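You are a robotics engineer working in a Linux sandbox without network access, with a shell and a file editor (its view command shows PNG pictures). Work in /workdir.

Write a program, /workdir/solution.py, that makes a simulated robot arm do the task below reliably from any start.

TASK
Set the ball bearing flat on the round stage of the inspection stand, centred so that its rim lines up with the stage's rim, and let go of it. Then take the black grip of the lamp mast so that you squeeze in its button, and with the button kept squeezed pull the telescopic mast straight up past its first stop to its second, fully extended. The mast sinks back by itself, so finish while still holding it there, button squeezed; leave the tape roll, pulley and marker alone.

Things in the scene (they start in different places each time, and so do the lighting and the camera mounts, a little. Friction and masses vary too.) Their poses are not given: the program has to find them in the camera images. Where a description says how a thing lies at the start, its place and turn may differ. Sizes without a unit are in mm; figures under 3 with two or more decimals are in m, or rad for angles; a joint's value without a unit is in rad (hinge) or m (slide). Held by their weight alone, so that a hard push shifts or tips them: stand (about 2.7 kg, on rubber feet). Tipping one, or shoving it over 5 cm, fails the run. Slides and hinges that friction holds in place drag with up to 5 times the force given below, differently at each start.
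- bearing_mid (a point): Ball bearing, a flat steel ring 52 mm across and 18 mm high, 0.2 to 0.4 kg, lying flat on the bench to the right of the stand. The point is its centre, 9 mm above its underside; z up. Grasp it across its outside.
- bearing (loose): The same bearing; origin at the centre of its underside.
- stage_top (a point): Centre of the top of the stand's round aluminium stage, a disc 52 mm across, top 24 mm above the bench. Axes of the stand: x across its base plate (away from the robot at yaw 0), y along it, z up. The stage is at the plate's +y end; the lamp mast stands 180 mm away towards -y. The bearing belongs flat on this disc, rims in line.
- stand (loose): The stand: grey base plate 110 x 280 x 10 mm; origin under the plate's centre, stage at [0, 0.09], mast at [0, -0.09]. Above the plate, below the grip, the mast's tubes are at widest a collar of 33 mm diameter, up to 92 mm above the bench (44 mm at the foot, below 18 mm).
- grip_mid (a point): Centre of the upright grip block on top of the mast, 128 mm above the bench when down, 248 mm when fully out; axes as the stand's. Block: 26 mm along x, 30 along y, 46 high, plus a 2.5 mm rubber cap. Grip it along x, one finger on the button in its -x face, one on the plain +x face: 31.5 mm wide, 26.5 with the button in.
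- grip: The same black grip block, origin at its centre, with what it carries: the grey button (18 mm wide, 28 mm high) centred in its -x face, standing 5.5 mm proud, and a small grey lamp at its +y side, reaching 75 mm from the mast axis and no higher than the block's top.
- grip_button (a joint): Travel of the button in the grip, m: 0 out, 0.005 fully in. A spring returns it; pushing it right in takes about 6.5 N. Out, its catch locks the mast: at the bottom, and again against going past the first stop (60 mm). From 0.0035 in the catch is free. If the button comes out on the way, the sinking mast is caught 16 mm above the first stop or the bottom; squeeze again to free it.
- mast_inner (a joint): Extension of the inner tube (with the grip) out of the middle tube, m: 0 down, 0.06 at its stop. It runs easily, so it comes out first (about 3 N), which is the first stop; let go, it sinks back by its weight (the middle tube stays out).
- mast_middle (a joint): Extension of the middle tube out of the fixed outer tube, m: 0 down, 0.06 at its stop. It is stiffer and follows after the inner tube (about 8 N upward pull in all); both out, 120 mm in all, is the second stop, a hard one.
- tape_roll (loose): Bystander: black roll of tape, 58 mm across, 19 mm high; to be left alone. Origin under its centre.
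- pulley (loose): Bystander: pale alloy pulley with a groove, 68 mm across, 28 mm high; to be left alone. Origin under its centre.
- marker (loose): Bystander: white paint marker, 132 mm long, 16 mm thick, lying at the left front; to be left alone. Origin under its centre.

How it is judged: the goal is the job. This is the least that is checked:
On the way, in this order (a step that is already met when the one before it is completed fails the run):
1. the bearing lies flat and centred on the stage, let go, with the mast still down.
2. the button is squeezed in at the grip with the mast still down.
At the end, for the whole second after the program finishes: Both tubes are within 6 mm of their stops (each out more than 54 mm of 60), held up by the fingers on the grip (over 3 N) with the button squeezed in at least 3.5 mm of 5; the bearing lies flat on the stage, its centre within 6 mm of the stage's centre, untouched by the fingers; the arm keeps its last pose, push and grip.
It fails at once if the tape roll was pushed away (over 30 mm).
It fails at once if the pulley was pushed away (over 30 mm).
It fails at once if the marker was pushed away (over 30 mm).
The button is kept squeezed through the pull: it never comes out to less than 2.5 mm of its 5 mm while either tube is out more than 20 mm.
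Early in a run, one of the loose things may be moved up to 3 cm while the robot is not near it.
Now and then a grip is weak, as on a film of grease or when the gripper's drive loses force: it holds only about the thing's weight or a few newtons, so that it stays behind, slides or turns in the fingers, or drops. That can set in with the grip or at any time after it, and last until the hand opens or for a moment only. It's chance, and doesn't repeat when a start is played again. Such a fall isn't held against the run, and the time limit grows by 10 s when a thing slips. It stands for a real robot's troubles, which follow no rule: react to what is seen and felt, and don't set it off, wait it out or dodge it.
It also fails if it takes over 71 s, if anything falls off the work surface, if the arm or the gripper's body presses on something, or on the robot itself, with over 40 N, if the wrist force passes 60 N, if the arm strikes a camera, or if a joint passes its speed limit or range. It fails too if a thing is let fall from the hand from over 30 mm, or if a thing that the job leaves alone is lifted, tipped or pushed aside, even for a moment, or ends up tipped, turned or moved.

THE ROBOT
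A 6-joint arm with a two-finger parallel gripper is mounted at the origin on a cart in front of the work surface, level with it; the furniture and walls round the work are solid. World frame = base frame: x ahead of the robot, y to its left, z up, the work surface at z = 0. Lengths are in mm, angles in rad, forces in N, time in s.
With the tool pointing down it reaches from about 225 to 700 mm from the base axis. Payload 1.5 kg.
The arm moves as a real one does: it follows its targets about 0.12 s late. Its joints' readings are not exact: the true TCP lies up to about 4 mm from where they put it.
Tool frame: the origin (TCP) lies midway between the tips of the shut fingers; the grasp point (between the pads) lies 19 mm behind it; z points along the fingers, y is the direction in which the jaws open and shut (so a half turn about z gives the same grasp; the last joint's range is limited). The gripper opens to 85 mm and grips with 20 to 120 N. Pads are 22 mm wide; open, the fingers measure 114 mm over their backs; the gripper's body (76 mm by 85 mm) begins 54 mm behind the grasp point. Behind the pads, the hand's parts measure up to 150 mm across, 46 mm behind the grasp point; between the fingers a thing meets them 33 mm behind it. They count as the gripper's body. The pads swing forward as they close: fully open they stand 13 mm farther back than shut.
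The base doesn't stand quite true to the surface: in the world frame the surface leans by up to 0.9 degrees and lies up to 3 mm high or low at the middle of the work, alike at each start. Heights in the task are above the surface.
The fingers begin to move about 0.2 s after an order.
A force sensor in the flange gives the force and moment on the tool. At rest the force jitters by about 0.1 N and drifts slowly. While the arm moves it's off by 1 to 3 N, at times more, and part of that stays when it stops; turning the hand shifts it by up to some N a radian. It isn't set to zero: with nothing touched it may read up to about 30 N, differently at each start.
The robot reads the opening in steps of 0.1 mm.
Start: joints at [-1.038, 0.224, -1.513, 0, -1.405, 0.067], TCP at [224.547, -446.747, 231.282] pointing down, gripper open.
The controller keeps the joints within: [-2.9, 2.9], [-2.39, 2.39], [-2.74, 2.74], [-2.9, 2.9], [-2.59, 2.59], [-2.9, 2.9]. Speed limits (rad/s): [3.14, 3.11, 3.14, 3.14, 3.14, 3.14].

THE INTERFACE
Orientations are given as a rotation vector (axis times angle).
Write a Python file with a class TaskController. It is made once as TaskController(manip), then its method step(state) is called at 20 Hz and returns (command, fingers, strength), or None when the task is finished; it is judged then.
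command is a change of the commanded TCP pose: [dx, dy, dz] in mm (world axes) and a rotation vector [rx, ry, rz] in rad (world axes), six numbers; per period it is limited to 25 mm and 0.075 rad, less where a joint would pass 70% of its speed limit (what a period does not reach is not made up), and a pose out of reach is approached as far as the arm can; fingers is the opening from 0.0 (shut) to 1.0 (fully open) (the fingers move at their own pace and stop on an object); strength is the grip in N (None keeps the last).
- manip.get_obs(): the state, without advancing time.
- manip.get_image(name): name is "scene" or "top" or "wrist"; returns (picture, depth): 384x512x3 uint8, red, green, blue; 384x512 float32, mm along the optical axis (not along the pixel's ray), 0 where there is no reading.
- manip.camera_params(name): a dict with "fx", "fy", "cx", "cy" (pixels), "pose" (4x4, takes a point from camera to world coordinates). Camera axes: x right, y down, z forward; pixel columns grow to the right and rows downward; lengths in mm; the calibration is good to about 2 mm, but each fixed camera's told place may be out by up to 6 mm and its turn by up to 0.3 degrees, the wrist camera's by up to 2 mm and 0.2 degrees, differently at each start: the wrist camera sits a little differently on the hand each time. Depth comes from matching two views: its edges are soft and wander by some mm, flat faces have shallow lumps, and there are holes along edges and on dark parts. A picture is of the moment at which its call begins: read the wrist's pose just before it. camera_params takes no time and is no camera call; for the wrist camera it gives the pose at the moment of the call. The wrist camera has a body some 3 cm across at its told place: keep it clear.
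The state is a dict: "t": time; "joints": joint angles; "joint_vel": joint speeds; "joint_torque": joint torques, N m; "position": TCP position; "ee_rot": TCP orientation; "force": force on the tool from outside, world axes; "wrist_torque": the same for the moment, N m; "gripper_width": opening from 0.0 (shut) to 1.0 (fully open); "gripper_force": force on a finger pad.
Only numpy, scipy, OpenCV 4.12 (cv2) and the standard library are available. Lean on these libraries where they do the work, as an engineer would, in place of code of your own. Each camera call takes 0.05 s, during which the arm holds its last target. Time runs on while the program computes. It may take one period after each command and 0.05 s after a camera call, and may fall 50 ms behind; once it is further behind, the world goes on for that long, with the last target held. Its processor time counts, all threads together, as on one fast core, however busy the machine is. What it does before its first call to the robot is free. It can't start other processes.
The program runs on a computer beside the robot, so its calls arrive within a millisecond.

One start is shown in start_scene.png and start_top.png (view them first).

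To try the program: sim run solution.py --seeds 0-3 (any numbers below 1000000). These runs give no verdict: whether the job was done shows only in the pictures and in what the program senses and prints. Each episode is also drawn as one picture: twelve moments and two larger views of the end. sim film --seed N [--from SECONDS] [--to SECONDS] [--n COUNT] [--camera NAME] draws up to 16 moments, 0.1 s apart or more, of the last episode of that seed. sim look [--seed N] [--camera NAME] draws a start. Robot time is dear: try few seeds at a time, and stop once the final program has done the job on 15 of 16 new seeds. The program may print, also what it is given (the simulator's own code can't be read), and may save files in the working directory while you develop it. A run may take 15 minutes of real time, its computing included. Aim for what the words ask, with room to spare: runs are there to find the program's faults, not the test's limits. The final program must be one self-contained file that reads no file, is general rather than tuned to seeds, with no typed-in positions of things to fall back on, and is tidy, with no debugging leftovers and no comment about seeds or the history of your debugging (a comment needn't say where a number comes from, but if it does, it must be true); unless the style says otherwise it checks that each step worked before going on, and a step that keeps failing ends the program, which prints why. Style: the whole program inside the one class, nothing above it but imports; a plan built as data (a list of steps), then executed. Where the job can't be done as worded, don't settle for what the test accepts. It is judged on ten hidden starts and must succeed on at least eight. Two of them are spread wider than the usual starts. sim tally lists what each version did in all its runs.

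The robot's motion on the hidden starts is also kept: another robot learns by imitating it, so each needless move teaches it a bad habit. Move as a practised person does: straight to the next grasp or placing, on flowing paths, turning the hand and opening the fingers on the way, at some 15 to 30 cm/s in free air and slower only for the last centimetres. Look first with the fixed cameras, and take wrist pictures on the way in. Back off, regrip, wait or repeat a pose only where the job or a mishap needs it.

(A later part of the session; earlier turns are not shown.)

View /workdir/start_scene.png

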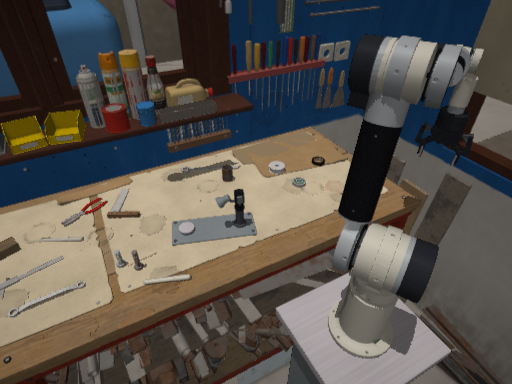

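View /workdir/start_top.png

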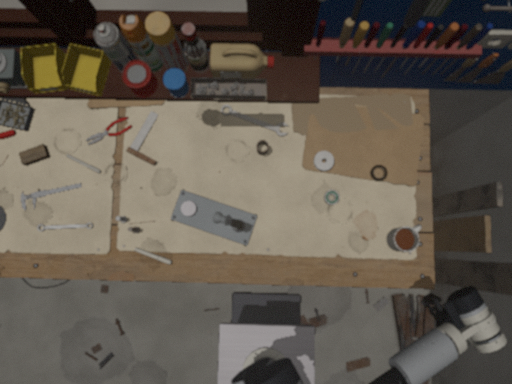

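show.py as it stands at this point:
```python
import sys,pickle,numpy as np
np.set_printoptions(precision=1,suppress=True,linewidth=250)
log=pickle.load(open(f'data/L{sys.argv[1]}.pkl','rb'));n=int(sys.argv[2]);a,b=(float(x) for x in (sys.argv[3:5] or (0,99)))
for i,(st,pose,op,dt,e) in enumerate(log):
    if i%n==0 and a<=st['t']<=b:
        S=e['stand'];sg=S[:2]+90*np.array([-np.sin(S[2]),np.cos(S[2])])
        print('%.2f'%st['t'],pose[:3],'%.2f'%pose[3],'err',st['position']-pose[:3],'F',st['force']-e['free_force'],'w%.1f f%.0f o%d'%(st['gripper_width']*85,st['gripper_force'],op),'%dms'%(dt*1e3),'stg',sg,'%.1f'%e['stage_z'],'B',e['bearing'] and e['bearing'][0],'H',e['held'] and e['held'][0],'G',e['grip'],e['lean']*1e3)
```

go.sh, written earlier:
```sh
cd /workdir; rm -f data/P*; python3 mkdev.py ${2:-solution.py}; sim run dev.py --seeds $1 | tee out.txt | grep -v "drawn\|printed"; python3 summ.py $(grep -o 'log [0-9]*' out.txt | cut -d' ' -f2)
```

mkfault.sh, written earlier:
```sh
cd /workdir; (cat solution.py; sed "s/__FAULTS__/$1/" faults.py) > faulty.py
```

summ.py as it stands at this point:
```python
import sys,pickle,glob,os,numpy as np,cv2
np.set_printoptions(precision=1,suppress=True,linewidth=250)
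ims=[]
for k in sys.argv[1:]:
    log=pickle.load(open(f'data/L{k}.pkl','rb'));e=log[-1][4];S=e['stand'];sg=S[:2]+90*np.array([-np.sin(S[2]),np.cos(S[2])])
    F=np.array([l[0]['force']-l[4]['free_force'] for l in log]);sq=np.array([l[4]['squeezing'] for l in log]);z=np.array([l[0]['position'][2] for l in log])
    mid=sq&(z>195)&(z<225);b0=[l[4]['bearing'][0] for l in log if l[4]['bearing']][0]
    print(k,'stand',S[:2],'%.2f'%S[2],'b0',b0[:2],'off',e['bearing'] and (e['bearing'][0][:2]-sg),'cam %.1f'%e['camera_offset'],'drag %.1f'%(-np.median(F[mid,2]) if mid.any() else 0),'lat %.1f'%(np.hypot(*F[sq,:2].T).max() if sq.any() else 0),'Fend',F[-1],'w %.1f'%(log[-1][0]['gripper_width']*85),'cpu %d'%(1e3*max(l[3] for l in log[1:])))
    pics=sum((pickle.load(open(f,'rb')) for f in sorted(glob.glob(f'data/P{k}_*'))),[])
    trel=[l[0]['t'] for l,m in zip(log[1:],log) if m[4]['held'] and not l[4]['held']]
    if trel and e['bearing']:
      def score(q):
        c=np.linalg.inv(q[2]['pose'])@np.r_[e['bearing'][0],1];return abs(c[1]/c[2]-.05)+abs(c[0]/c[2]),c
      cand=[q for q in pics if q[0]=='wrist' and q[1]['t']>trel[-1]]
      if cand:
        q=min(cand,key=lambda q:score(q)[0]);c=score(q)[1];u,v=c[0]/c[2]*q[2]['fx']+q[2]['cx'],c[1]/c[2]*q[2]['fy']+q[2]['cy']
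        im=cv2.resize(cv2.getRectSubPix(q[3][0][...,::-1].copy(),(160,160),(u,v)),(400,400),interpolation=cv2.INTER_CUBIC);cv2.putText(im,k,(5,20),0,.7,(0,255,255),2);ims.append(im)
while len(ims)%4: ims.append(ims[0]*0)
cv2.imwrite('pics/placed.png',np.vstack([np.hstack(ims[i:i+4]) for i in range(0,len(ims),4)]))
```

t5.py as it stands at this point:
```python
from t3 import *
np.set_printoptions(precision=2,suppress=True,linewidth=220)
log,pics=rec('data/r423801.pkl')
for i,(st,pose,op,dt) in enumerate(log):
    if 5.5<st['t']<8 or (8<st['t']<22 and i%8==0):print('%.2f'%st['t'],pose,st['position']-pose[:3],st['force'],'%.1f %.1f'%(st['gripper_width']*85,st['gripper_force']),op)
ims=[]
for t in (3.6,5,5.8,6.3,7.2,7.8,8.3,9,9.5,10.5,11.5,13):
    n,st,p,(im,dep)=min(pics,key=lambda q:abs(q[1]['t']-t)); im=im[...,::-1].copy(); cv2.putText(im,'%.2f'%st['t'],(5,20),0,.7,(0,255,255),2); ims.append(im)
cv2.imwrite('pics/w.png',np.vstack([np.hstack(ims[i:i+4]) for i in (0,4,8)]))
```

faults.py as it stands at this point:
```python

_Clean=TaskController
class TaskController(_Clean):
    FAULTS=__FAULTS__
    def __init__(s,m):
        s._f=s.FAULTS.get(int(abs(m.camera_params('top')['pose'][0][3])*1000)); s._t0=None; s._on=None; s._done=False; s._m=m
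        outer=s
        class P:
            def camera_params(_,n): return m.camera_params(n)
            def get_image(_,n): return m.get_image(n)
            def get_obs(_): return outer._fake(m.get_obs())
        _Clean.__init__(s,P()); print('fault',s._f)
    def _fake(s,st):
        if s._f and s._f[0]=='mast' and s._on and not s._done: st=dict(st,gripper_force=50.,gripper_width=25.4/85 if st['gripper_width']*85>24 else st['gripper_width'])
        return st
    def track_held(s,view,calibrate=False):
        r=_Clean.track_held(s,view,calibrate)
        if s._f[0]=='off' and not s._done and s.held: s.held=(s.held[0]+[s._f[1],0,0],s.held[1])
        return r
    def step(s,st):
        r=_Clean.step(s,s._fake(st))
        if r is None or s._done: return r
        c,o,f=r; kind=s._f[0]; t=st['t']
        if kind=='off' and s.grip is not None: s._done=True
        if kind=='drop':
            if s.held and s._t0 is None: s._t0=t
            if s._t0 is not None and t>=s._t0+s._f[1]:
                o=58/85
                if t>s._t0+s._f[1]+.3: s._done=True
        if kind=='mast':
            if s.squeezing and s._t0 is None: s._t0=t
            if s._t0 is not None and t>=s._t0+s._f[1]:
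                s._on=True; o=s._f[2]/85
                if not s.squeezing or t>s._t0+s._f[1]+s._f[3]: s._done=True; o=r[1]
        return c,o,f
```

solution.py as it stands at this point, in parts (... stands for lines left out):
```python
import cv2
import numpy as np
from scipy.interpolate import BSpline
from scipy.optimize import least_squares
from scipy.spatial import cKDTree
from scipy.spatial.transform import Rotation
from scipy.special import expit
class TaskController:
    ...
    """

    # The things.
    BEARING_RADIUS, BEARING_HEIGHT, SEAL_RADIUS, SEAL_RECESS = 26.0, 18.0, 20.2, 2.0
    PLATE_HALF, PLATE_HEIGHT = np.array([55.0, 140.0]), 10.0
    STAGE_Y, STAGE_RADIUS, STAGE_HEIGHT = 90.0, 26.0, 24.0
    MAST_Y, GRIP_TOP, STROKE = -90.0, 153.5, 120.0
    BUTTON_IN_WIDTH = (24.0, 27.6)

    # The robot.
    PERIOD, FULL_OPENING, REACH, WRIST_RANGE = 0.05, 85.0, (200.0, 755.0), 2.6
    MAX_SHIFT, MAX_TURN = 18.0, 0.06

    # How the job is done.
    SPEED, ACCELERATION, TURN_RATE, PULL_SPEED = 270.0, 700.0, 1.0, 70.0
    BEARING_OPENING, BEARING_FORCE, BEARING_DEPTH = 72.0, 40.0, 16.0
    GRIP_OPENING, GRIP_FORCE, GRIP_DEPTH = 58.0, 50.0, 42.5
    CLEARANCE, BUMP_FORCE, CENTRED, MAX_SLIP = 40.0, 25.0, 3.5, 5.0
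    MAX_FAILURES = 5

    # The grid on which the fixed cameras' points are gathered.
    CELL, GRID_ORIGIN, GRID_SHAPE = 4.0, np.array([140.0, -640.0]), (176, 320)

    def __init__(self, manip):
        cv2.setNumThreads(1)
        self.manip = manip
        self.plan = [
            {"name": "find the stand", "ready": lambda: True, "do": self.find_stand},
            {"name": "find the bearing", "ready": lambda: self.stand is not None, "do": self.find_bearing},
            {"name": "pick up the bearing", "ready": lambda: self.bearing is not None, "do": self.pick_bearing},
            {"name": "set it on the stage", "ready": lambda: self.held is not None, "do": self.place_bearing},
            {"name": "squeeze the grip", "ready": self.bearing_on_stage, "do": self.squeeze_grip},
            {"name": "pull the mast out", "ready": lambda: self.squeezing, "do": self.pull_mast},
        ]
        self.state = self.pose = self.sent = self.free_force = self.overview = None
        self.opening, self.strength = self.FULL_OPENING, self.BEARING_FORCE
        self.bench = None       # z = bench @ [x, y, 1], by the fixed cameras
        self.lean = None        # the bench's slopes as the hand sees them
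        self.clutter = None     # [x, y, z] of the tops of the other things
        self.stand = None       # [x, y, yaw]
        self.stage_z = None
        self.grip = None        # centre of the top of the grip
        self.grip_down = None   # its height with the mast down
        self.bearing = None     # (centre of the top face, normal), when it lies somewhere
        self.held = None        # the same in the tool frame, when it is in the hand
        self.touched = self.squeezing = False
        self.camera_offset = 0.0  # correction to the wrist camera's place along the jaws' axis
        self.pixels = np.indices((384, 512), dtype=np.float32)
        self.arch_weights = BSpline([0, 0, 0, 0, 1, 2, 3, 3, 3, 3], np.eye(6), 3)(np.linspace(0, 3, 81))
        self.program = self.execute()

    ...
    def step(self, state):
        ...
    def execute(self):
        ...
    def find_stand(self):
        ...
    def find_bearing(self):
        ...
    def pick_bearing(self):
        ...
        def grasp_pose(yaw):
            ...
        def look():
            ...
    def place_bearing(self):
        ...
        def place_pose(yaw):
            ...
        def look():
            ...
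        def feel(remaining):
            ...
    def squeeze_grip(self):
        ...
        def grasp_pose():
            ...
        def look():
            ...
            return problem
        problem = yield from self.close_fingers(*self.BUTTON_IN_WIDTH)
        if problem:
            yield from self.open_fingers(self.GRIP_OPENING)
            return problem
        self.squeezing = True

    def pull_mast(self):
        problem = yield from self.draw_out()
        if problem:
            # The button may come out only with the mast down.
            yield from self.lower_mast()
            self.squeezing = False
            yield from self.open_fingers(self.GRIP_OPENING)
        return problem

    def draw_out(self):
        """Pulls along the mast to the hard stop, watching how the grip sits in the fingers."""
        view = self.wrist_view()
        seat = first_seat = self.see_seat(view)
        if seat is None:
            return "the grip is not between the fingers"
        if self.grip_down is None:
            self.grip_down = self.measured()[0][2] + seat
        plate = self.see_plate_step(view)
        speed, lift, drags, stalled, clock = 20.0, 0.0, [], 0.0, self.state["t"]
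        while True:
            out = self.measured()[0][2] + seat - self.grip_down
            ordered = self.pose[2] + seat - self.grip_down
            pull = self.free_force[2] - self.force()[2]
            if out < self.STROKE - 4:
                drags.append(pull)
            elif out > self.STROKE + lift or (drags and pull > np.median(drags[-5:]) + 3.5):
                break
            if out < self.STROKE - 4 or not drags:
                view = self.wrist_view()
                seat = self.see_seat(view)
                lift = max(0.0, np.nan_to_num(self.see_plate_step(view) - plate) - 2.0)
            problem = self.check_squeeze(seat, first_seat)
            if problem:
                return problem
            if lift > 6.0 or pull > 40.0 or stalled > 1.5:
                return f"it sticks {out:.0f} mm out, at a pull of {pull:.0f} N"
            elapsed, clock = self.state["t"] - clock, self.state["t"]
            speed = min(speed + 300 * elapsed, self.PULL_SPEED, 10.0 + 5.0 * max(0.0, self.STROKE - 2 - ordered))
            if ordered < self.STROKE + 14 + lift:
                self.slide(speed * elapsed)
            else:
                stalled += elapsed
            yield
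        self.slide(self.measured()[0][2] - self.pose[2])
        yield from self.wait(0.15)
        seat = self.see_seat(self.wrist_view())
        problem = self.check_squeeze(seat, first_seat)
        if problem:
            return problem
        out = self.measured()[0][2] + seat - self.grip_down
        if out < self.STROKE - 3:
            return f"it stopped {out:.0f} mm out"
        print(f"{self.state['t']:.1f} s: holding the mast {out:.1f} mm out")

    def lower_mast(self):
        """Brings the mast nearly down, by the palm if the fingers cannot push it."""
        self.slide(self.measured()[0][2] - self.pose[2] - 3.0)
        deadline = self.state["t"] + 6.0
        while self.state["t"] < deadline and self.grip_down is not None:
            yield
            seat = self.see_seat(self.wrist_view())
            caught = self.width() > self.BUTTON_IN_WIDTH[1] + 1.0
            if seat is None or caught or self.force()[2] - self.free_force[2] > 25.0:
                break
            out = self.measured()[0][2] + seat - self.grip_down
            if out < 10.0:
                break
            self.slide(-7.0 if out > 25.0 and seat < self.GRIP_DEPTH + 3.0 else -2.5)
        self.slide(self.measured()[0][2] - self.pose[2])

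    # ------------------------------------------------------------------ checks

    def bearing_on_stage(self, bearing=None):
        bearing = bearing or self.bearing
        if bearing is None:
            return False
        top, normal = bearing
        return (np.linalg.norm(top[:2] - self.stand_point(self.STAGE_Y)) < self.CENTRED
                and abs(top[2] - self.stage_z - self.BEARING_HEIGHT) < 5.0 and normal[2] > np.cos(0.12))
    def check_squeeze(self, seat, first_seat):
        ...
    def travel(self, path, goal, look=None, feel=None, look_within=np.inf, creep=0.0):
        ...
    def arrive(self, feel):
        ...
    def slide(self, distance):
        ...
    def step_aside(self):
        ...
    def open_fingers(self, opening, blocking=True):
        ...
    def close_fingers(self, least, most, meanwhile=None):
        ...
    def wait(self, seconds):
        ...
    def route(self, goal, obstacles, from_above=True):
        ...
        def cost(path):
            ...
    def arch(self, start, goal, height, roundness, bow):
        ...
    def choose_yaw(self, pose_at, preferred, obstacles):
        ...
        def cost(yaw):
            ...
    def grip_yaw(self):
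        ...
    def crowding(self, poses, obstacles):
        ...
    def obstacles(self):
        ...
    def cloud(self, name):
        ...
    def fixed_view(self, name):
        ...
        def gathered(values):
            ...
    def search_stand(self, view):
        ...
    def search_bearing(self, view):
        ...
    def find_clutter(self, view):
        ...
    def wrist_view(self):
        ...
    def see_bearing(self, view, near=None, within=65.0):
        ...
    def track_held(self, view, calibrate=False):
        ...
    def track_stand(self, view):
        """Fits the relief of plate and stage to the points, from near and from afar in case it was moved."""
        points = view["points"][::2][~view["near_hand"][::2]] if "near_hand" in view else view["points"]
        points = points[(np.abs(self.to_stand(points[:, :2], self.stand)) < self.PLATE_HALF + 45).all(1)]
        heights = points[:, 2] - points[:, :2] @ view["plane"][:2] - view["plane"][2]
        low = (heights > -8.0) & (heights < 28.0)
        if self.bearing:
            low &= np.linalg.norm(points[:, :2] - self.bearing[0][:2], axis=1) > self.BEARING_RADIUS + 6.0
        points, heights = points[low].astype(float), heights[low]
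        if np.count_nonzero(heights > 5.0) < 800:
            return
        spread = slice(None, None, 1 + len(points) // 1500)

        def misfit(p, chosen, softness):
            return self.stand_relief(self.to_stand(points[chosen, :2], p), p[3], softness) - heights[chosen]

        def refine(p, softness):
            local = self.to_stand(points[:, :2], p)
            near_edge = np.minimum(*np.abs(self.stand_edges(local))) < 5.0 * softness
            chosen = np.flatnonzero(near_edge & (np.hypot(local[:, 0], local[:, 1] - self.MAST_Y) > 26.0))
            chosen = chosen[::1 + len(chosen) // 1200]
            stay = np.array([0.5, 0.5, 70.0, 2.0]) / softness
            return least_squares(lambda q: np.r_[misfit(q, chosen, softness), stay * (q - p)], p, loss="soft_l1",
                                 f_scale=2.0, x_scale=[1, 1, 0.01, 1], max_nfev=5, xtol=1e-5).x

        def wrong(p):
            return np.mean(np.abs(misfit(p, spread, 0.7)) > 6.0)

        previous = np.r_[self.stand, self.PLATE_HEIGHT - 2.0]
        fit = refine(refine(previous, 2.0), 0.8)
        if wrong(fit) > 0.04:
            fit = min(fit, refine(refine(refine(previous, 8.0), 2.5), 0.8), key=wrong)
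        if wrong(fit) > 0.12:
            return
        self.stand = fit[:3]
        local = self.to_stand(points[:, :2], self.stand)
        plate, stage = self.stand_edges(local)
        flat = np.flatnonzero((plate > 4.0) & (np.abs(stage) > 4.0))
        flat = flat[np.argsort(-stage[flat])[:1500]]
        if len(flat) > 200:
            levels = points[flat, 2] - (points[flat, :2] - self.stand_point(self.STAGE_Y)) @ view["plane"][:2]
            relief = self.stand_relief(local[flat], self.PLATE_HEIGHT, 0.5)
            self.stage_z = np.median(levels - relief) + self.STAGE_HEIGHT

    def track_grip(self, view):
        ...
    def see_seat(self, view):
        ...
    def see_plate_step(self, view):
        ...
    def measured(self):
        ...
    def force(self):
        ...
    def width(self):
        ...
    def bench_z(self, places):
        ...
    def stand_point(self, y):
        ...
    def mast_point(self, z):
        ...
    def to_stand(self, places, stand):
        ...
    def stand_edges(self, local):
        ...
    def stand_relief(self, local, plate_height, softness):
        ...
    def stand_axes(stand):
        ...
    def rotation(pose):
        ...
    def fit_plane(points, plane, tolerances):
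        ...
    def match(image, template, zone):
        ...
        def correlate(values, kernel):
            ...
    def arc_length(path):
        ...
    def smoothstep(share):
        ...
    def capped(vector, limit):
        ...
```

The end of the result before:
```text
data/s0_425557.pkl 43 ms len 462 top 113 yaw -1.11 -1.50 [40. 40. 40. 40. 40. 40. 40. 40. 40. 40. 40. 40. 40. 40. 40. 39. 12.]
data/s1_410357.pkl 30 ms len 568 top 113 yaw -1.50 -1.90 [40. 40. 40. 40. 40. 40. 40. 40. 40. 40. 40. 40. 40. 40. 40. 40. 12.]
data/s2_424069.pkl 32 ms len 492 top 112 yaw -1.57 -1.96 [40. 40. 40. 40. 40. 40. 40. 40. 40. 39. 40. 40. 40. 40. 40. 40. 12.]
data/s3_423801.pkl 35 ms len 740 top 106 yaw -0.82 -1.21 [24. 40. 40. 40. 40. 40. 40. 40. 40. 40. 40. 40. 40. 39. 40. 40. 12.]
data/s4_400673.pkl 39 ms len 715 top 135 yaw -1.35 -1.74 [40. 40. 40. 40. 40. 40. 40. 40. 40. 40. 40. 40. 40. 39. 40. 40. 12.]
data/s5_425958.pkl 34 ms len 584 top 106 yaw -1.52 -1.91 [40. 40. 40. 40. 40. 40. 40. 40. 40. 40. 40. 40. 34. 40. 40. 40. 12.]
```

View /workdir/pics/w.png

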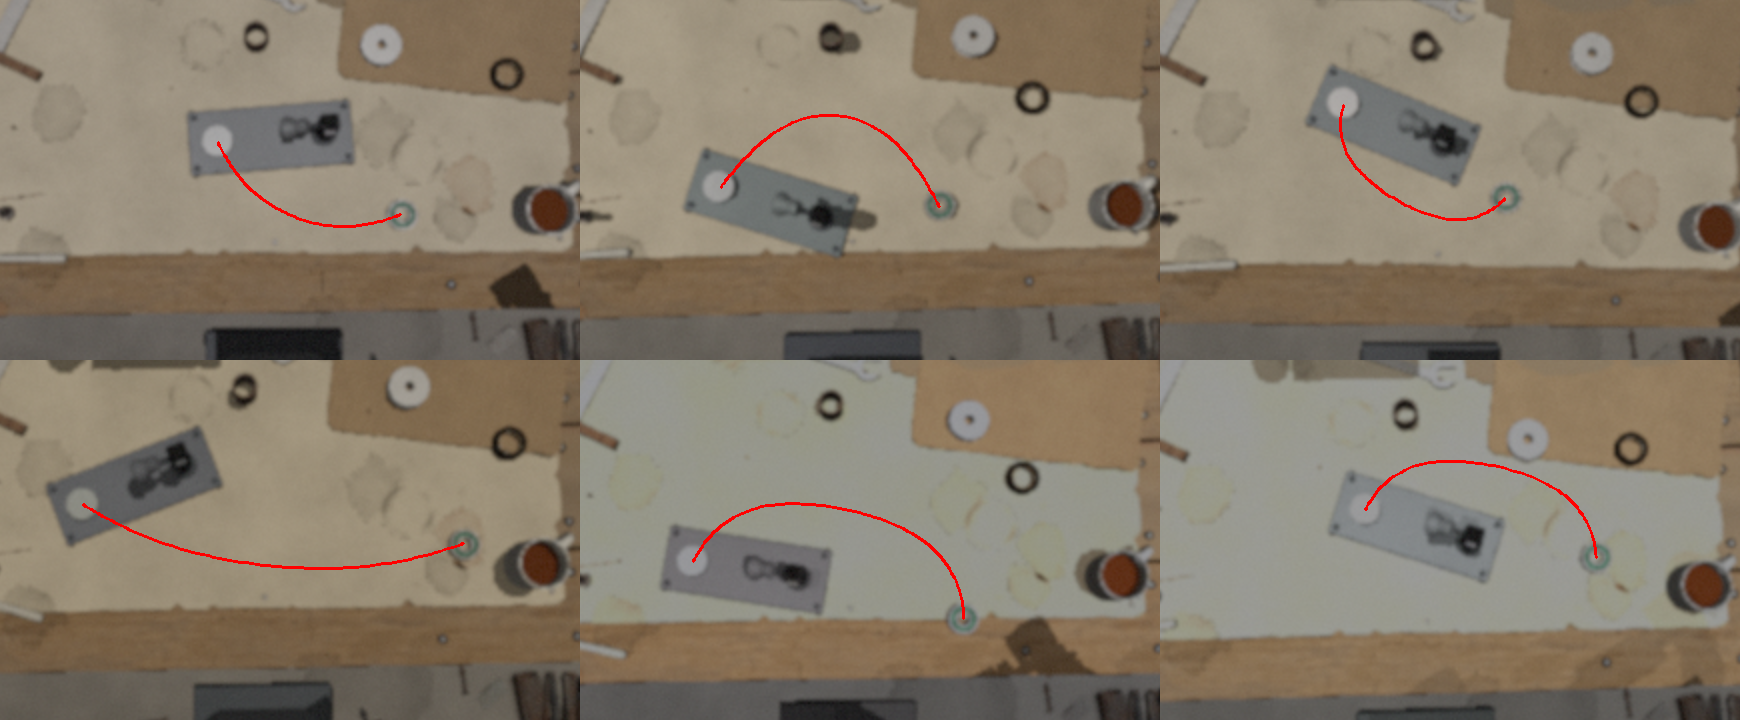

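```bash
cd /workdir; bash mkfault.sh "{410357:('drop',1.9),425557:('drop',1.5),425958:('drop',1.3),400673:('drop',2.5),408460:('mast',0.3,27.6,99),425089:('mast',1.5,27.6,99)}"; bash go.sh 2-7 faulty.py
```

```text
seed 2: ran (21.71 s, 0.51 s of it while the program computed)
  peaks (forces smoothed over 0.04 s; joint_speed as a share of its limit): {'wrist_N': 23.24, 'joint_speed': 0.34}
    fault ('drop', 1.9)
    5.6 s: could not set it on the stage: it slipped from the fingers
    10.2 s: could not set it on the stage: it slipped from the fingers
    20.3 s: holding the mast 120.5 mm out
    log 410357
seed 3: ran (19.77 s, 0.57 s of it while the program computed)
  peaks (forces smoothed over 0.04 s; joint_speed as a share of its limit): {'wrist_N': 25.03, 'joint_speed': 0.35}
    fault ('drop', 1.5)
    5.0 s: could not set it on the stage: it slipped from the fingers
    18.3 s: holding the mast 120.5 mm out
    log 425557
seed 4: ran (16.72 s, 0.38 s of it while the program computed)
  peaks (forces smoothed over 0.04 s; joint_speed as a share of its limit): {'wrist_N': 22.17, 'joint_speed': 0.41}
    fault ('drop', 1.3)
    4.8 s: could not set it on the stage: it slipped from the fingers
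    15.3 s: holding the mast 120.3 mm out
    log 425958
seed 5: ran (15.48 s, 0.53 s of it while the program computed)
  peaks (forces smoothed over 0.04 s; joint_speed as a share of its limit): {'wrist_N': 27.51, 'joint_speed': 0.34}
    fault ('drop', 2.5)
    5.9 s: could not set it on the stage: it slipped from the fingers
    14.0 s: holding the mast 120.5 mm out
    log 400673
seed 6: ran (16.74 s, 0.34 s of it while the program computed)
  peaks (forces smoothed over 0.04 s; joint_speed as a share of its limit): {'wrist_N': 21.39, 'joint_speed': 0.42}
    fault ('mast', 0.3, 27.6, 99)
    12.1 s: could not pull the mast out: the grip slid 7 mm in the fingers
    15.3 s: holding the mast 120.4 mm out
    log 408460
seed 7: stopped at 13.44 s: the arm or the gripper's body pressed on something with over 40 N (gripper body on grip_c0) (13.44 s, 0.29 s of it while the program computed)
  peaks (forces smoothed over 0.04 s; joint_speed as a share of its limit): {'wrist_N': 23.01, 'joint_speed': 0.33}
    fault ('mast', 1.5, 27.6, 99)
    12.5 s: could not pull the mast out: the grip slid 10 mm in the fingers
6 run
410357 stand [474.  162.5] -0.33 b0 [ 462. -146.] off [ 0.4 -1.1] cam -0.9 drag 15.9 lat 8.1 Fend [ -1.3   0.9 -20.3] w 25.4 cpu 65
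425557 stand [573.    7.4] 0.06 b0 [ 442. -218.] off [ 1.1 -0.6] cam -0.8 drag 15.7 lat 6.8 Fend [ -0.4  -0.2 -18.8] w 25.4 cpu 75
425958 stand [555.4  14.6] -0.34 b0 [ 490. -282.] off [ 0.1 -1.1] cam -0.7 drag 15.0 lat 6.9 Fend [ -0.7   1.1 -20.7] w 25.4 cpu 57
400673 stand [465.2 175.1] -0.18 b0 [ 378. -186.] off [0.3 0.2] cam -1.2 drag 15.8 lat 6.8 Fend [ -0.5   1.3 -19.9] w 25.4 cpu 83
408460 stand [580.   11.2] -0.10 b0 [ 602. -250.] off [ 0.3 -1.2] cam -1.4 drag 15.3 lat 7.5 Fend [  0.3   1.6 -19.6] w 25.4 cpu 50
```

```bash
cd /workdir; python3 show.py 410357 2 5.4 12.6 | cut -c1-180; cat > t9.py <<'E'
import sys,pickle,glob,numpy as np,cv2
k=sys.argv[1];pics=[q for f in sorted(glob.glob(f'data/P{k}_*')) for q in pickle.load(open(f,'rb')) if q[0]=='wrist']
ims=[]
for t in map(float,sys.argv[2:]):
    q=min(pics,key=lambda q:abs(q[1]['t']-t));im=q[3][0][...,::-1].copy();cv2.putText(im,'%.2f'%q[1]['t'],(5,20),0,.7,(0,255,255),2);ims.append(im)
cv2.imwrite('pics/w.png',np.vstack([np.hstack(ims[i:i+4]) for i in range(0,len(ims),4)]))
E
python3 t9.py 410357 5.9 7 7.6 8.3 9 9.6 10.1 10.6
```

View /workdir/pics/w.png

```text
5.54 [505.2 250.7  38.4] -1.50 err [ 2.6 -0.7 10.7] F [-1.4 -0.   0.3] w52.1 f0 o0 0ms stg [504.9 251.8] 26.7 B None H [-1.  -0.4 -9.8] G None [-17.2   4.8]
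5.64 [505.1 250.7  37.4] -1.50 err [ 1.7 -0.1  6.3] F [ 0.1  0.8 -0.2] w37.4 f0 o0 0ms stg [504.9 251.8] 26.7 B None H None G None [-17.2   4.8]
5.74 [505.1 250.7  37.4] -1.50 err [ 0.8 -0.3  2.4] F [ 0.5 -0.4 -0. ] w22.4 f0 o72 0ms stg [504.9 251.8] 26.7 B None H None G None [-17.2   4.8]
5.84 [505.1 250.7  37.4] -1.50 err [ 0.6 -0.3  1.3] F [ 0.1 -0.2  0.5] w7.5 f0 o72 0ms stg [504.9 251.8] 26.7 B None H None G None [-17.2   4.8]
5.94 [505.1 250.7  37.4] -1.50 err [ 0.6 -0.2  1.1] F [-0.3  0.1  0.5] w6.7 f0 o72 22ms stg [504.9 251.8] 26.7 B [601.2 222.7  18. ] H None G None [-17.2   4.8]
6.09 [505.1 250.7  37.4] -1.50 err [ 0.3 -0.2  0.9] F [-0.3  0.2  0.3] w28.9 f0 o72 0ms stg [504.9 251.8] 26.7 B [601.2 222.7  18. ] H None G None [-17.2   4.8]
6.19 [505.1 250.7  37.4] -1.50 err [ 0.2 -0.2  0.7] F [-0.2  0.1  0.6] w43.8 f0 o72 0ms stg [504.9 251.8] 26.7 B [601.2 222.7  18. ] H None G None [-17.2   4.8]
6.29 [505.3 250.7  40.4] -1.50 err [-0.  -0.2 -2.4] F [-0.1  0.   0.5] w58.6 f0 o72 9ms stg [504.9 251.8] 26.7 B [601.2 222.7  18. ] H None G None [-17.2   4.8]
6.39 [506.8 250.2  46.4] -1.50 err [-1.6  0.3 -8.3] F [ 0.3 -0.2  0.2] w71.5 f0 o72 0ms stg [504.9 251.8] 26.7 B [601.2 222.7  18. ] H None G None [-17.2   4.8]
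6.49 [512.5 248.6  53.3] -1.49 err [ -8.6   1.2 -15.2] F [-0.1 -0.4 -0.5] w72.0 f0 o72 22ms stg [504.9 251.8] 26.7 B [600.9 222.6  18. ] H None G None [-17.2   4.8]
6.64 [517.6 247.   56.2] -1.46 err [-11.9   3.3 -10.4] F [-1.6 -0.1 -1.5] w72.0 f0 o72 0ms stg [504.9 251.8] 26.7 B [600.9 222.6  18. ] H None G None [-17.2   4.8]
6.74 [526.2 244.6  58.8] -1.38 err [-13.5   5.4  -5.3] F [ 1.6  0.3 -1. ] w72.0 f0 o72 18ms stg [504.9 251.8] 26.7 B [601.4 222.7  18. ] H None G None [-17.2   4.8]
6.89 [532.1 242.9  59.9] -1.31 err [-10.3   5.5   1.4] F [0.2 0.1 1. ] w72.0 f0 o72 0ms stg [504.9 251.8] 26.7 B [601.4 222.7  18. ] H None G None [-17.2   4.8]
6.99 [540.7 240.3  60.9] -1.18 err [-12.4   6.2   2.1] F [ 0.2 -0.8  0. ] w72.0 f0 o72 22ms stg [504.9 251.8] 26.7 B [600.9 222.7  18.1] H None G None [-17.2   4.8]
7.14 [549.2 237.9  61.2] -1.04 err [-13.2   6.2   2.8] F [2.1 0.7 0.5] w72.0 f0 o72 21ms stg [504.9 251.8] 26.7 B [600.5 223.   18.1] H None G None [-17.2   4.8]
7.29 [557.9 235.3  60.6] -0.89 err [-13.3   6.5   4.1] F [-0.7 -0.4  0.5] w72.0 f0 o72 20ms stg [504.9 251.8] 26.7 B [600.4 222.8  18.2] H None G None [-17.2   4.8]
7.44 [566.5 232.6  59.2] -0.74 err [-13.3   6.7   5.5] F [-0.2 -0.3 -0.1] w72.0 f0 o72 22ms stg [504.9 251.8] 26.7 B [600.3 222.7  18.2] H None G None [-17.2   4.8]
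7.59 [574.7 230.1  56.6] -0.60 err [-12.9   6.7   7.3] F [0.8 0.5 1. ] w72.0 f0 o72 22ms stg [504.9 251.8] 26.7 B [600.  222.7  18.3] H None G None [-17.2   4.8]
7.74 [582.3 227.6  52.4] -0.48 err [-12.    6.6   9.5] F [ 0.   0.9 -0.9] w72.0 f0 o72 21ms stg [504.9 251.8] 26.7 B [599.8 222.4  18.3] H None G None [-17.2   4.8]
7.89 [588.7 225.6  46.4] -0.39 err [-10.5   6.2  12.2] F [-0.6 -0.2  0.2] w72.0 f0 o72 23ms stg [504.9 251.8] 26.7 B [599.6 222.4  18.4] H None G None [-17.2   4.8]
8.04 [593.4 224.1  38.8] -0.34 err [-8.   5.4 15. ] F [-0.   2.9  0.3] w72.0 f0 o72 18ms stg [504.9 251.8] 26.7 B [599.4 222.3  18.5] H None G None [-17.2   4.8]
8.19 [596.4 223.1  30.2] -0.32 err [-6.6  4.  16.8] F [1.4 1.3 0.4] w72.0 f0 o72 21ms stg [504.9 251.8] 26.7 B [599.4 222.2  18.5] H None G None [-17.2   4.8]
8.34 [598.2 222.5  21.2] -0.32 err [-5.4  2.9 17.6] F [0.1 2.  0.4] w72.0 f0 o72 22ms stg [504.9 251.8] 26.7 B [599.4 222.2  18.6] H None G None [-17.2   4.8]
8.49 [599.1 222.3  12. ] -0.32 err [-2.9  2.1 16.8] F [ 1.5  0.5 -0.4] w72.0 f0 o72 20ms stg [504.9 251.8] 26.7 B [599.3 222.2  18.6] H None G None [-17.2   4.8]
8.64 [599.3 222.2   6.3] -0.32 err [-1.4  0.9 11.9] F [ 1.4  0.5 -0.1] w72.0 f0 o72 0ms stg [504.9 251.8] 26.7 B [599.3 222.2  18.6] H None G None [-17.2   4.8]
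8.74 [599.3 222.2   2.6] -0.32 err [-0.3  0.6  8.7] F [ 1.6  1.8 -1.4] w72.0 f0 o72 0ms stg [504.9 251.8] 26.7 B [599.3 222.2  18.6] H None G None [-17.2   4.8]
8.84 [599.3 222.2   2.6] -0.32 err [0.3 0.6 3.6] F [0. 0. 0.] w72.0 f0 o0 0ms stg [504.9 251.8] 26.7 B [599.3 222.2  18.6] H None G None [-17.2   4.8]
8.94 [599.3 222.2   2.6] -0.32 err [0.8 0.3 1.6] F [0. 0. 0.] w72.0 f0 o0 0ms stg [504.9 251.8] 26.7 B [599.3 222.2  18.6] H None G None [-17.2   4.8]
9.04 [599.3 222.2   2.6] -0.32 err [1.1 0.3 1.5] F [ 0.5 -0.5 -0.4] w66.3 f0 o0 0ms stg [504.9 251.8] 26.7 B [599.3 222.2  18.6] H None G None [-17.2   4.8]
9.14 [599.3 222.2   2.6] -0.32 err [1.2 0.3 1.5] F [ 0.6 -0.1 -0.3] w51.8 f0 o0 0ms stg [504.9 251.8] 26.7 B [599.3 222.2  18.6] H None G None [-17.2   4.8]
9.24 [599.3 222.2   5.8] -0.32 err [ 1.6  0.3 -1.4] F [-1.   1.6 13.8] w49.3 f42 o0 64ms stg [504.9 251.8] 26.7 B None H [ -1.2   0.  -14.2] G None [-17.2   4.8]
9.45 [599.1 222.2  14. ] -0.32 err [ 1.8  0.2 -9.5] F [-1.3  1.7 13.6] w49.3 f42 o0 0ms stg [504.9 251.8] 26.7 B None H [ -1.2   0.  -14.2] G None [-17.2   4.8]
9.55 [598.3 222.5  26.2] -0.31 err [  1.8  -0.4 -20.7] F [ 0.8  0.1 -3.9] w49.3 f42 o0 29ms stg [503.6 252.3] 27.4 B None H [ -1.3   0.1 -14.1] G None [-17.2   4.8]
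9.70 [597.4 222.8  34.4] -0.28 err [  0.2  -1.8 -18.9] F [ 1.1 -1.1 -3.5] w49.3 f42 o0 0ms stg [503.6 252.3] 27.4 B None H [ -1.3   0.1 -14.1] G None [-17.2   4.8]
9.80 [595.  223.3  46.6] -0.20 err [  1.7  -2.6 -20.5] F [-0.  -1.2 -3.8] w49.1 f42 o0 36ms stg [503.4 251. ] 27.4 B None H [ -1.3   0.1 -13.3] G None [-17.2   4.8]
9.95 [592.7 223.9  54.6] -0.13 err [  4.2  -3.1 -14.7] F [-0.1 -0.6 -4.1] w49.1 f42 o0 0ms stg [503.4 251. ] 27.4 B None H [ -1.3   0.1 -13.3] G None [-17.2   4.8]
10.05 [585.6 225.4  69.9] -0.01 err [ 10.5  -4.9 -20.2] F [ 0.3 -0.2 -1.6] w48.1 f41 o0 29ms stg [498.3 250.9] 27.4 B None H [-1.9 -0.  -4.7] G None [-17.2   4.8]
10.20 [585.6 225.4  69.9] -0.01 err [ 9.1 -3.2 -5.9] F [-0.6 -1.1 -0.6] w27.1 f0 o72 0ms stg [498.3 250.9] 27.4 B None H None G None [-17.2   4.8]
10.30 [585.6 225.4  69.9] -0.01 err [ 6.4 -2.1  2.7] F [ 0.5 -0.3 -0.7] w11.1 f0 o72 0ms stg [498.3 250.9] 27.4 B None H None G None [-17.2   4.8]
10.40 [585.6 225.4  69.9] -0.01 err [ 4.9 -1.7  4. ] F [-0.6  0.2 -0.4] w0.1 f0 o72 0ms stg [498.3 250.9] 27.4 B None H None G None [-17.2   4.8]
10.55 [585.6 225.4  69.9] -0.01 err [ 2.2 -1.2  2.3] F [-0.1  0.4 -0.6] w20.8 f0 o72 0ms stg [498.3 250.9] 27.4 B [596.1 225.   18.5] H None G None [-17.2   4.8]
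10.65 [585.6 225.4  69.9] -0.01 err [ 1.4 -0.7  1.9] F [ 0.3  0.2 -0.6] w35.7 f0 o72 0ms stg [498.3 250.9] 27.4 B [596.1 225.   18.5] H None G None [-17.2   4.8]
10.75 [585.6 225.4  69.9] -0.01 err [ 1.  -0.5  1.6] F [ 0.5  0.4 -0.7] w50.5 f0 o72 0ms stg [498.3 250.9] 27.4 B [596.1 225.   18.5] H None G None [-17.2   4.8]
10.85 [586.3 225.4  66.7] -0.01 err [-0.1 -0.3  4.6] F [ 0.3 -0.2 -0.4] w65.1 f0 o72 9ms stg [498.3 250.9] 27.4 B [596.1 225.   18.5] H None G None [-17.2   4.8]
10.95 [589.  225.3  55.8] -0.03 err [-2.8 -0.2 15.5] F [ 0.2 -0.2  0.2] w72.0 f0 o72 0ms stg [498.3 250.9] 27.4 B [596.1 225.   18.5] H None G None [-17.2   4.8]
11.05 [593.5 225.2  37.4] -0.16 err [-7.3 -0.  28.5] F [-0.4  1.   2. ] w72.0 f0 o72 20ms stg [498.3 250.9] 27.4 B [596.5 225.1  18.5] H None G None [-17.2   4.8]
11.20 [596.2 225.1  18.9] -0.27 err [-8.8  0.5 29.1] F [0.  0.8 1.8] w72.0 f0 o72 19ms stg [498.3 250.9] 27.4 B [596.5 225.1  18.6] H None G None [-17.2   4.8]
11.35 [596.7 225.4   6.4] -0.27 err [-7.6  0.9 21.9] F [-1.4 -0.3 -1. ] w72.0 f0 o72 22ms stg [498.3 250.9] 27.4 B [596.7 225.5  18.7] H None G None [-17.2   4.8]
11.50 [596.7 225.4   2.7] -0.27 err [-5.8  1.6  9.8] F [-0.6 -0.1 -0.7] w72.0 f0 o72 0ms stg [498.3 250.9] 27.4 B [596.7 225.5  18.7] H None G None [-17.2   4.8]
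11.60 [596.7 225.4   2.7] -0.27 err [-4.1  1.1  2.7] F [-0.3  0.2 -0.9] w72.0 f0 o72 0ms stg [498.3 250.9] 27.4 B [596.7 225.5  18.7] H None G None [-17.2   4.8]
11.70 [596.7 225.4   2.7] -0.27 err [-2.9  0.2 -0. ] F [-0.1 -0.2 -0.6] w72.0 f0 o72 0ms stg [498.3 250.9] 27.4 B [596.7 225.5  18.7] H None G None [-17.2   4.8]
11.80 [596.7 225.4   2.7] -0.27 err [-1.1 -0.   0.5] F [0. 0. 0.] w72.0 f0 o0 0ms stg [498.3 250.9] 27.4 B [596.7 225.5  18.7] H None G None [-17.2   4.8]
11.90 [596.7 225.4   2.7] -0.27 err [-0.4 -0.2  0.8] F [0. 0. 0.] w72.0 f0 o0 0ms stg [498.3 250.9] 27.4 B [596.7 225.5  18.7] H None G None [-17.2   4.8]
12.00 [596.7 225.4   2.7] -0.27 err [-0.1 -0.4  0.9] F [ 0.2  0.1 -0.6] w66.3 f0 o0 0ms stg [498.3 250.9] 27.4 B [596.7 225.5  18.7] H None G None [-17.2   4.8]
12.10 [596.7 225.4   2.7] -0.27 err [ 0.2 -0.3  1. ] F [0.5 5.6 1.6] w51.8 f2 o0 0ms stg [498.3 250.9] 27.4 B [596.7 225.5  18.7] H None G None [-17.2   4.8]
12.20 [596.7 225.5   5.9] -0.27 err [ 0.9 -0.1 -1.7] F [-0.7  0.5 -0.1] w49.5 f41 o0 65ms stg [498.3 250.9] 27.4 B None H [ -0.7   0.  -14.5] G None [-17.2   4.8]
12.41 [596.5 225.5  14.4] -0.27 err [  1.1  -0.2 -10.2] F [-2.3 -0.   4.6] w49.5 f42 o0 0ms stg [498.3 250.9] 27.4 B None H [ -0.7   0.  -14.5] G None [-17.2   4.8]
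12.51 [596.4 225.6  27. ] -0.26 err [  0.2  -0.7 -22. ] F [ 0.6 -0.7 -4.7] w49.5 f42 o0 29ms stg [506.5 249.5] 27.4 B None H [ -0.9   0.1 -14.5] G None [-17.2   4.8]
```

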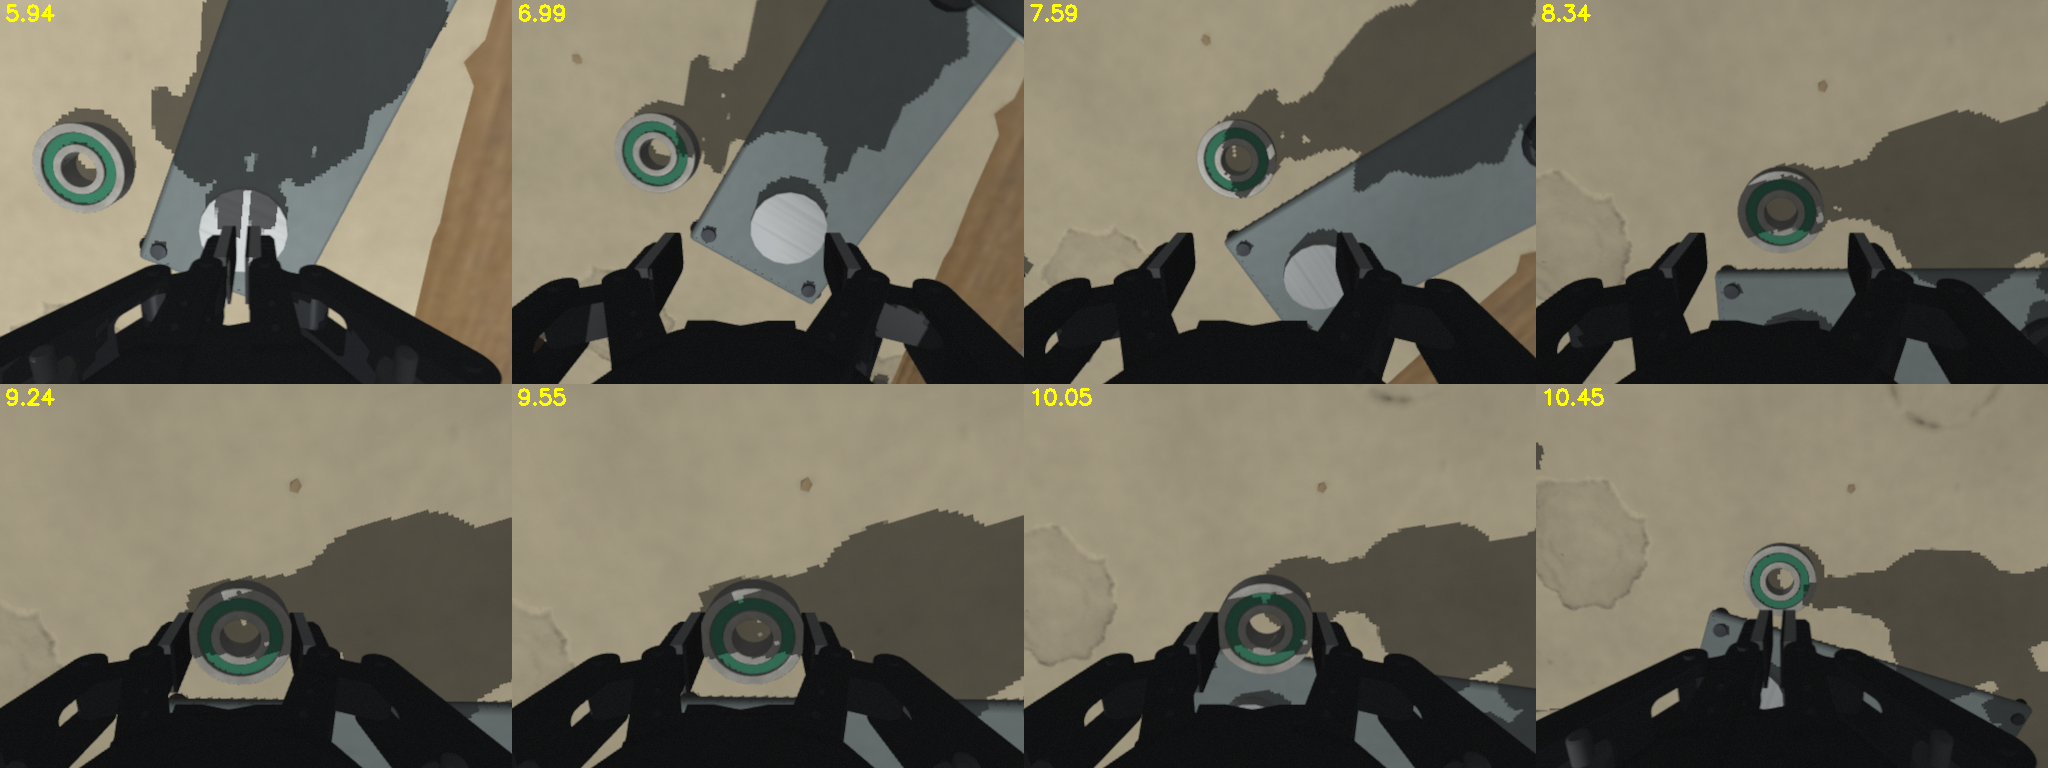

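```bash
cd /workdir; python3 - <<'E'
s=open('solution.py').read()
def rep(a,b):
    global s
    assert s.count(a)==1,a
    s=s.replace(a,b)
def between(a,b,new):
    global s
    i=s.index(a);j=s.index(b,i);s=s[:i]+new+s[j:]
rep("58.0, 50.0, 42.5","58.0, 50.0, 40.5")
rep("BUTTON_IN_WIDTH = (24.0, 27.6)","BUTTON_IN_WIDTH = (22.5, 27.8)")
between("    def pull_mast(","    def draw_out(",'''    def pull_mast(self):
        problem = yield from self.draw_out()
        if not problem:
            return None
        # The button should come out only with the mast down.
        stuck_out = yield from self.lower_mast()
        if stuck_out and not self.eased:
            self.opening, self.eased = self.BUTTON_IN_WIDTH[1], True
            yield from self.wait(0.2)
            self.opening = 0.0
            yield from self.wait(0.4)
        else:
            self.squeezing = self.eased = False
            yield from self.open_fingers(self.GRIP_OPENING)
        return problem

''')
between("    def lower_mast(","    # ------------------------------------------------------------------ checks",'''    def lower_mast(self):
        """Brings the mast nearly down. Returns True if the fingers slide down the grip instead."""
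        self.slide(self.measured()[0][2] - self.pose[2] - 3.0)
        deadline, sliding = self.state["t"] + 8.0, False
        while self.state["t"] < deadline and self.grip_down is not None and not sliding:
            yield
            seat = self.see_seat(self.wrist_view())
            caught = self.width() > self.BUTTON_IN_WIDTH[1] + 1.0
            if seat is None or caught or self.force()[2] - self.free_force[2] > 25.0:
                break
            out = self.measured()[0][2] + seat - self.grip_down
            if out < 12.0:
                break
            # The deeper the grip sits the slower, for it must not wedge into the fingers' linkage.
            sliding = seat > self.GRIP_DEPTH + 3.0
            self.slide(-np.clip(0.4 * min(self.GRIP_DEPTH + 7.0 - seat, out - 6.0), 2.0, 6.0))
        self.slide(self.measured()[0][2] - self.pose[2])
        return sliding

''')
rep("self.touched = self.squeezing = False","self.touched = self.squeezing = self.eased = False")
rep("""        if np.count_nonzero(heights > 5.0) < 800:
            return
""","""        squares = np.floor(points[heights > 5.5, :2] / 10.0) @ [1000.0, 1.0]
        if len(np.unique(squares)) < 110:  # less than about a third of the plate is in view
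            return
""")
open('solution.py','w').write(s)
s=open('faults.py').read()
s=s.replace("if not s.squeezing or t>","if r[1]>0 and s._f[3]!=98 or not s.squeezing or t>")
open('faults.py','w').write(s)
E
bash mkfault.sh "{400673:('mast',1.7,27.6,0.25),408460:('mast',1.5,27.6,98),425089:('mast',1.5,27.6,99)}"; bash go.sh 5-7 faulty.py; python3 show.py 425089 2 10.3 18 | cut -c1-95
```

```text
seed 5: ran (18.43 s, 0.43 s of it while the program computed)
  peaks (forces smoothed over 0.04 s; joint_speed as a share of its limit): {'wrist_N': 27.62, 'joint_speed': 0.34}
    fault ('mast', 1.7, 27.6, 0.25)
    13.8 s: could not pull the mast out: the squeeze has gone weak
    17.0 s: holding the mast 120.4 mm out
    log 400673
seed 6: stopped at 18.35 s: the arm or the gripper's body pressed on something with over 40 N (gripper body on grip_c0) (18.35 s, 0.25 s of it while the program computed)
  peaks (forces smoothed over 0.04 s; joint_speed as a share of its limit): {'wrist_N': 15.44, 'joint_speed': 0.42}
    fault ('mast', 1.5, 27.6, 98)
    13.4 s: could not pull the mast out: the grip slid 10 mm in the fingers
    17.4 s: could not pull the mast out: the grip slid 7 mm in the fingers
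seed 7: ran (16.03 s, 0.33 s of it while the program computed)
  peaks (forces smoothed over 0.04 s; joint_speed as a share of its limit): {'wrist_N': 23.12, 'joint_speed': 0.35}
    fault ('mast', 1.5, 27.6, 99)
    12.8 s: could not pull the mast out: the grip slid 10 mm in the fingers
    14.6 s: holding the mast 120.7 mm out
    log 425089
3 run
400673 stand [464.9 175.3] -0.18 b0 [ 378. -186.] off [ 0.2 -0. ] cam -1.1 drag 15.3 lat 7.6 Fend [ -0.6   1.  -19.5] w 25.4 cpu 58
425089 stand [592.4 149.4] -0.22 b0 [ 462. -134.] off [0.1 0.7] cam 0.0 drag 14.6 lat 7.7 Fend [  1.5  -0.6 -17.8] w 25.4 cpu 51
10.43 [575.1  58.7 230.8] -1.79 err [ 0.7 -0.3  1.3] F [-4.7  1.6 -4.2] w27.6 f3 o0 18ms stg [6
10.63 [574.7  59.  218.8] -1.79 err [ 0.9 -0.6 15.7] F [-4.9  1.7 -4.3] w27.6 f3 o0 16ms stg [6
10.83 [574.3  59.2 206.8] -1.79 err [ 1.3 -0.8 20.5] F [-5.2  2.4  1.6] w27.6 f3 o0 19ms stg [6
11.03 [574.   59.6 194.8] -1.79 err [ 1.5 -1.2 22.6] F [-4.   2.8  0.4] w27.6 f3 o0 18ms stg [6
11.23 [573.6  59.9 182.8] -1.79 err [ 1.9 -1.5 23.4] F [-6.1  3.2  0.7] w27.6 f3 o0 18ms stg [6
11.43 [573.2  60.3 170.8] -1.79 err [ 2.1 -1.9 23.3] F [-5.4  2.6  0.2] w27.6 f3 o0 18ms stg [6
11.63 [572.9  60.8 158.8] -1.79 err [ 2.4 -2.4 23.3] F [-5.2  4.4  1.4] w27.6 f3 o0 19ms stg [6
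11.83 [572.4  61.1 146.8] -1.79 err [ 2.8 -2.8 24. ] F [-5.8  1.4  5.8] w27.6 f3 o0 16ms stg [6
12.03 [572.   61.3 139.7] -1.79 err [ 3.2 -3.  19.4] F [-6.2  2.1  5.7] w27.6 f3 o0 25ms stg [6
12.23 [571.5  61.3 152. ] -1.79 err [ 3.2 -3.1 -1.2] F [-5.4  2.   4.8] w27.6 f3 o27 0ms stg [6
12.33 [571.5  61.3 152. ] -1.79 err [ 2.2 -3.2 -1.1] F [-1.1  3.9  0.4] w27.6 f4 o27 0ms stg [6
12.43 [571.5  61.3 152. ] -1.79 err [ 1.7 -3.  -0.4] F [ 0.7  1.7 -3. ] w27.9 f6 o0 0ms stg [61
12.53 [571.5  61.3 152. ] -1.79 err [ 1.5 -2.8  0.2] F [ 2.5 -0.2 -2.9] w27.9 f6 o0 0ms stg [61
12.63 [571.5  61.3 152. ] -1.79 err [ 1.7 -2.7  0.6] F [ 6.5 -1.4 -4.1] w25.4 f54 o0 0ms stg [6
12.73 [571.5  61.3 152. ] -1.79 err [ 1.8 -2.7  0.8] F [ 5.6 -2.5 -2.6] w25.4 f54 o0 0ms stg [6
12.83 [571.7  61.1 153.7] -1.79 err [ 1.6 -2.5 -0.9] F [ 5.7 -2.9 -2.4] w25.4 f54 o0 40ms stg [
13.08 [572.2  60.8 167.2] -1.79 err [  1.2  -2.2 -13.7] F [ 6.2 -2.7 -3.5] w25.4 f54 o0 16ms st
13.28 [572.5  60.3 181.2] -1.79 err [  1.1  -1.8 -16.3] F [ 5.5 -3.2 -3.7] w25.4 f54 o0 16ms st
13.48 [572.9  59.8 195.2] -1.79 err [  0.9  -1.2 -16.4] F [ 4.4 -4.3 -4.3] w25.4 f54 o0 17ms st
13.68 [573.1  59.3 209.2] -1.79 err [  0.8  -0.8 -16.4] F [ 3.5 -4.7 -4.4] w25.4 f54 o0 17ms st
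13.88 [573.4  58.8 220.3] -1.79 err [  0.7  -0.3 -13.6] F [ 3.  -4.3 -4.4] w25.4 f54 o0 14ms st
14.08 [573.4  58.7 223.5] -1.79 err [-0.6 -0.3 -7.1] F [  2.   -2.2 -15.6] w25.4 f55 o0 17ms st
14.28 [573.4  58.6 225. ] -1.79 err [-0.3 -0.2 -2.5] F [  0.8  -1.7 -14.5] w25.4 f54 o0 0ms stg
14.38 [573.5  58.5 226. ] -1.79 err [-0.3  0.  -1.9] F [  1.4  -2.8 -15.2] w25.4 f54 o0 0ms stg
14.48 [573.5  58.5 224.9] -1.79 err [-0.2  0.4  0.5] F [  1.3  -0.8 -16.9] w25.4 f54 o0 0ms stg
14.58 [573.5  58.5 224.9] -1.79 err [-0.2  0.4  0.5] F [  1.5  -0.6 -17.8] w25.4 f54 o0 13ms st
```

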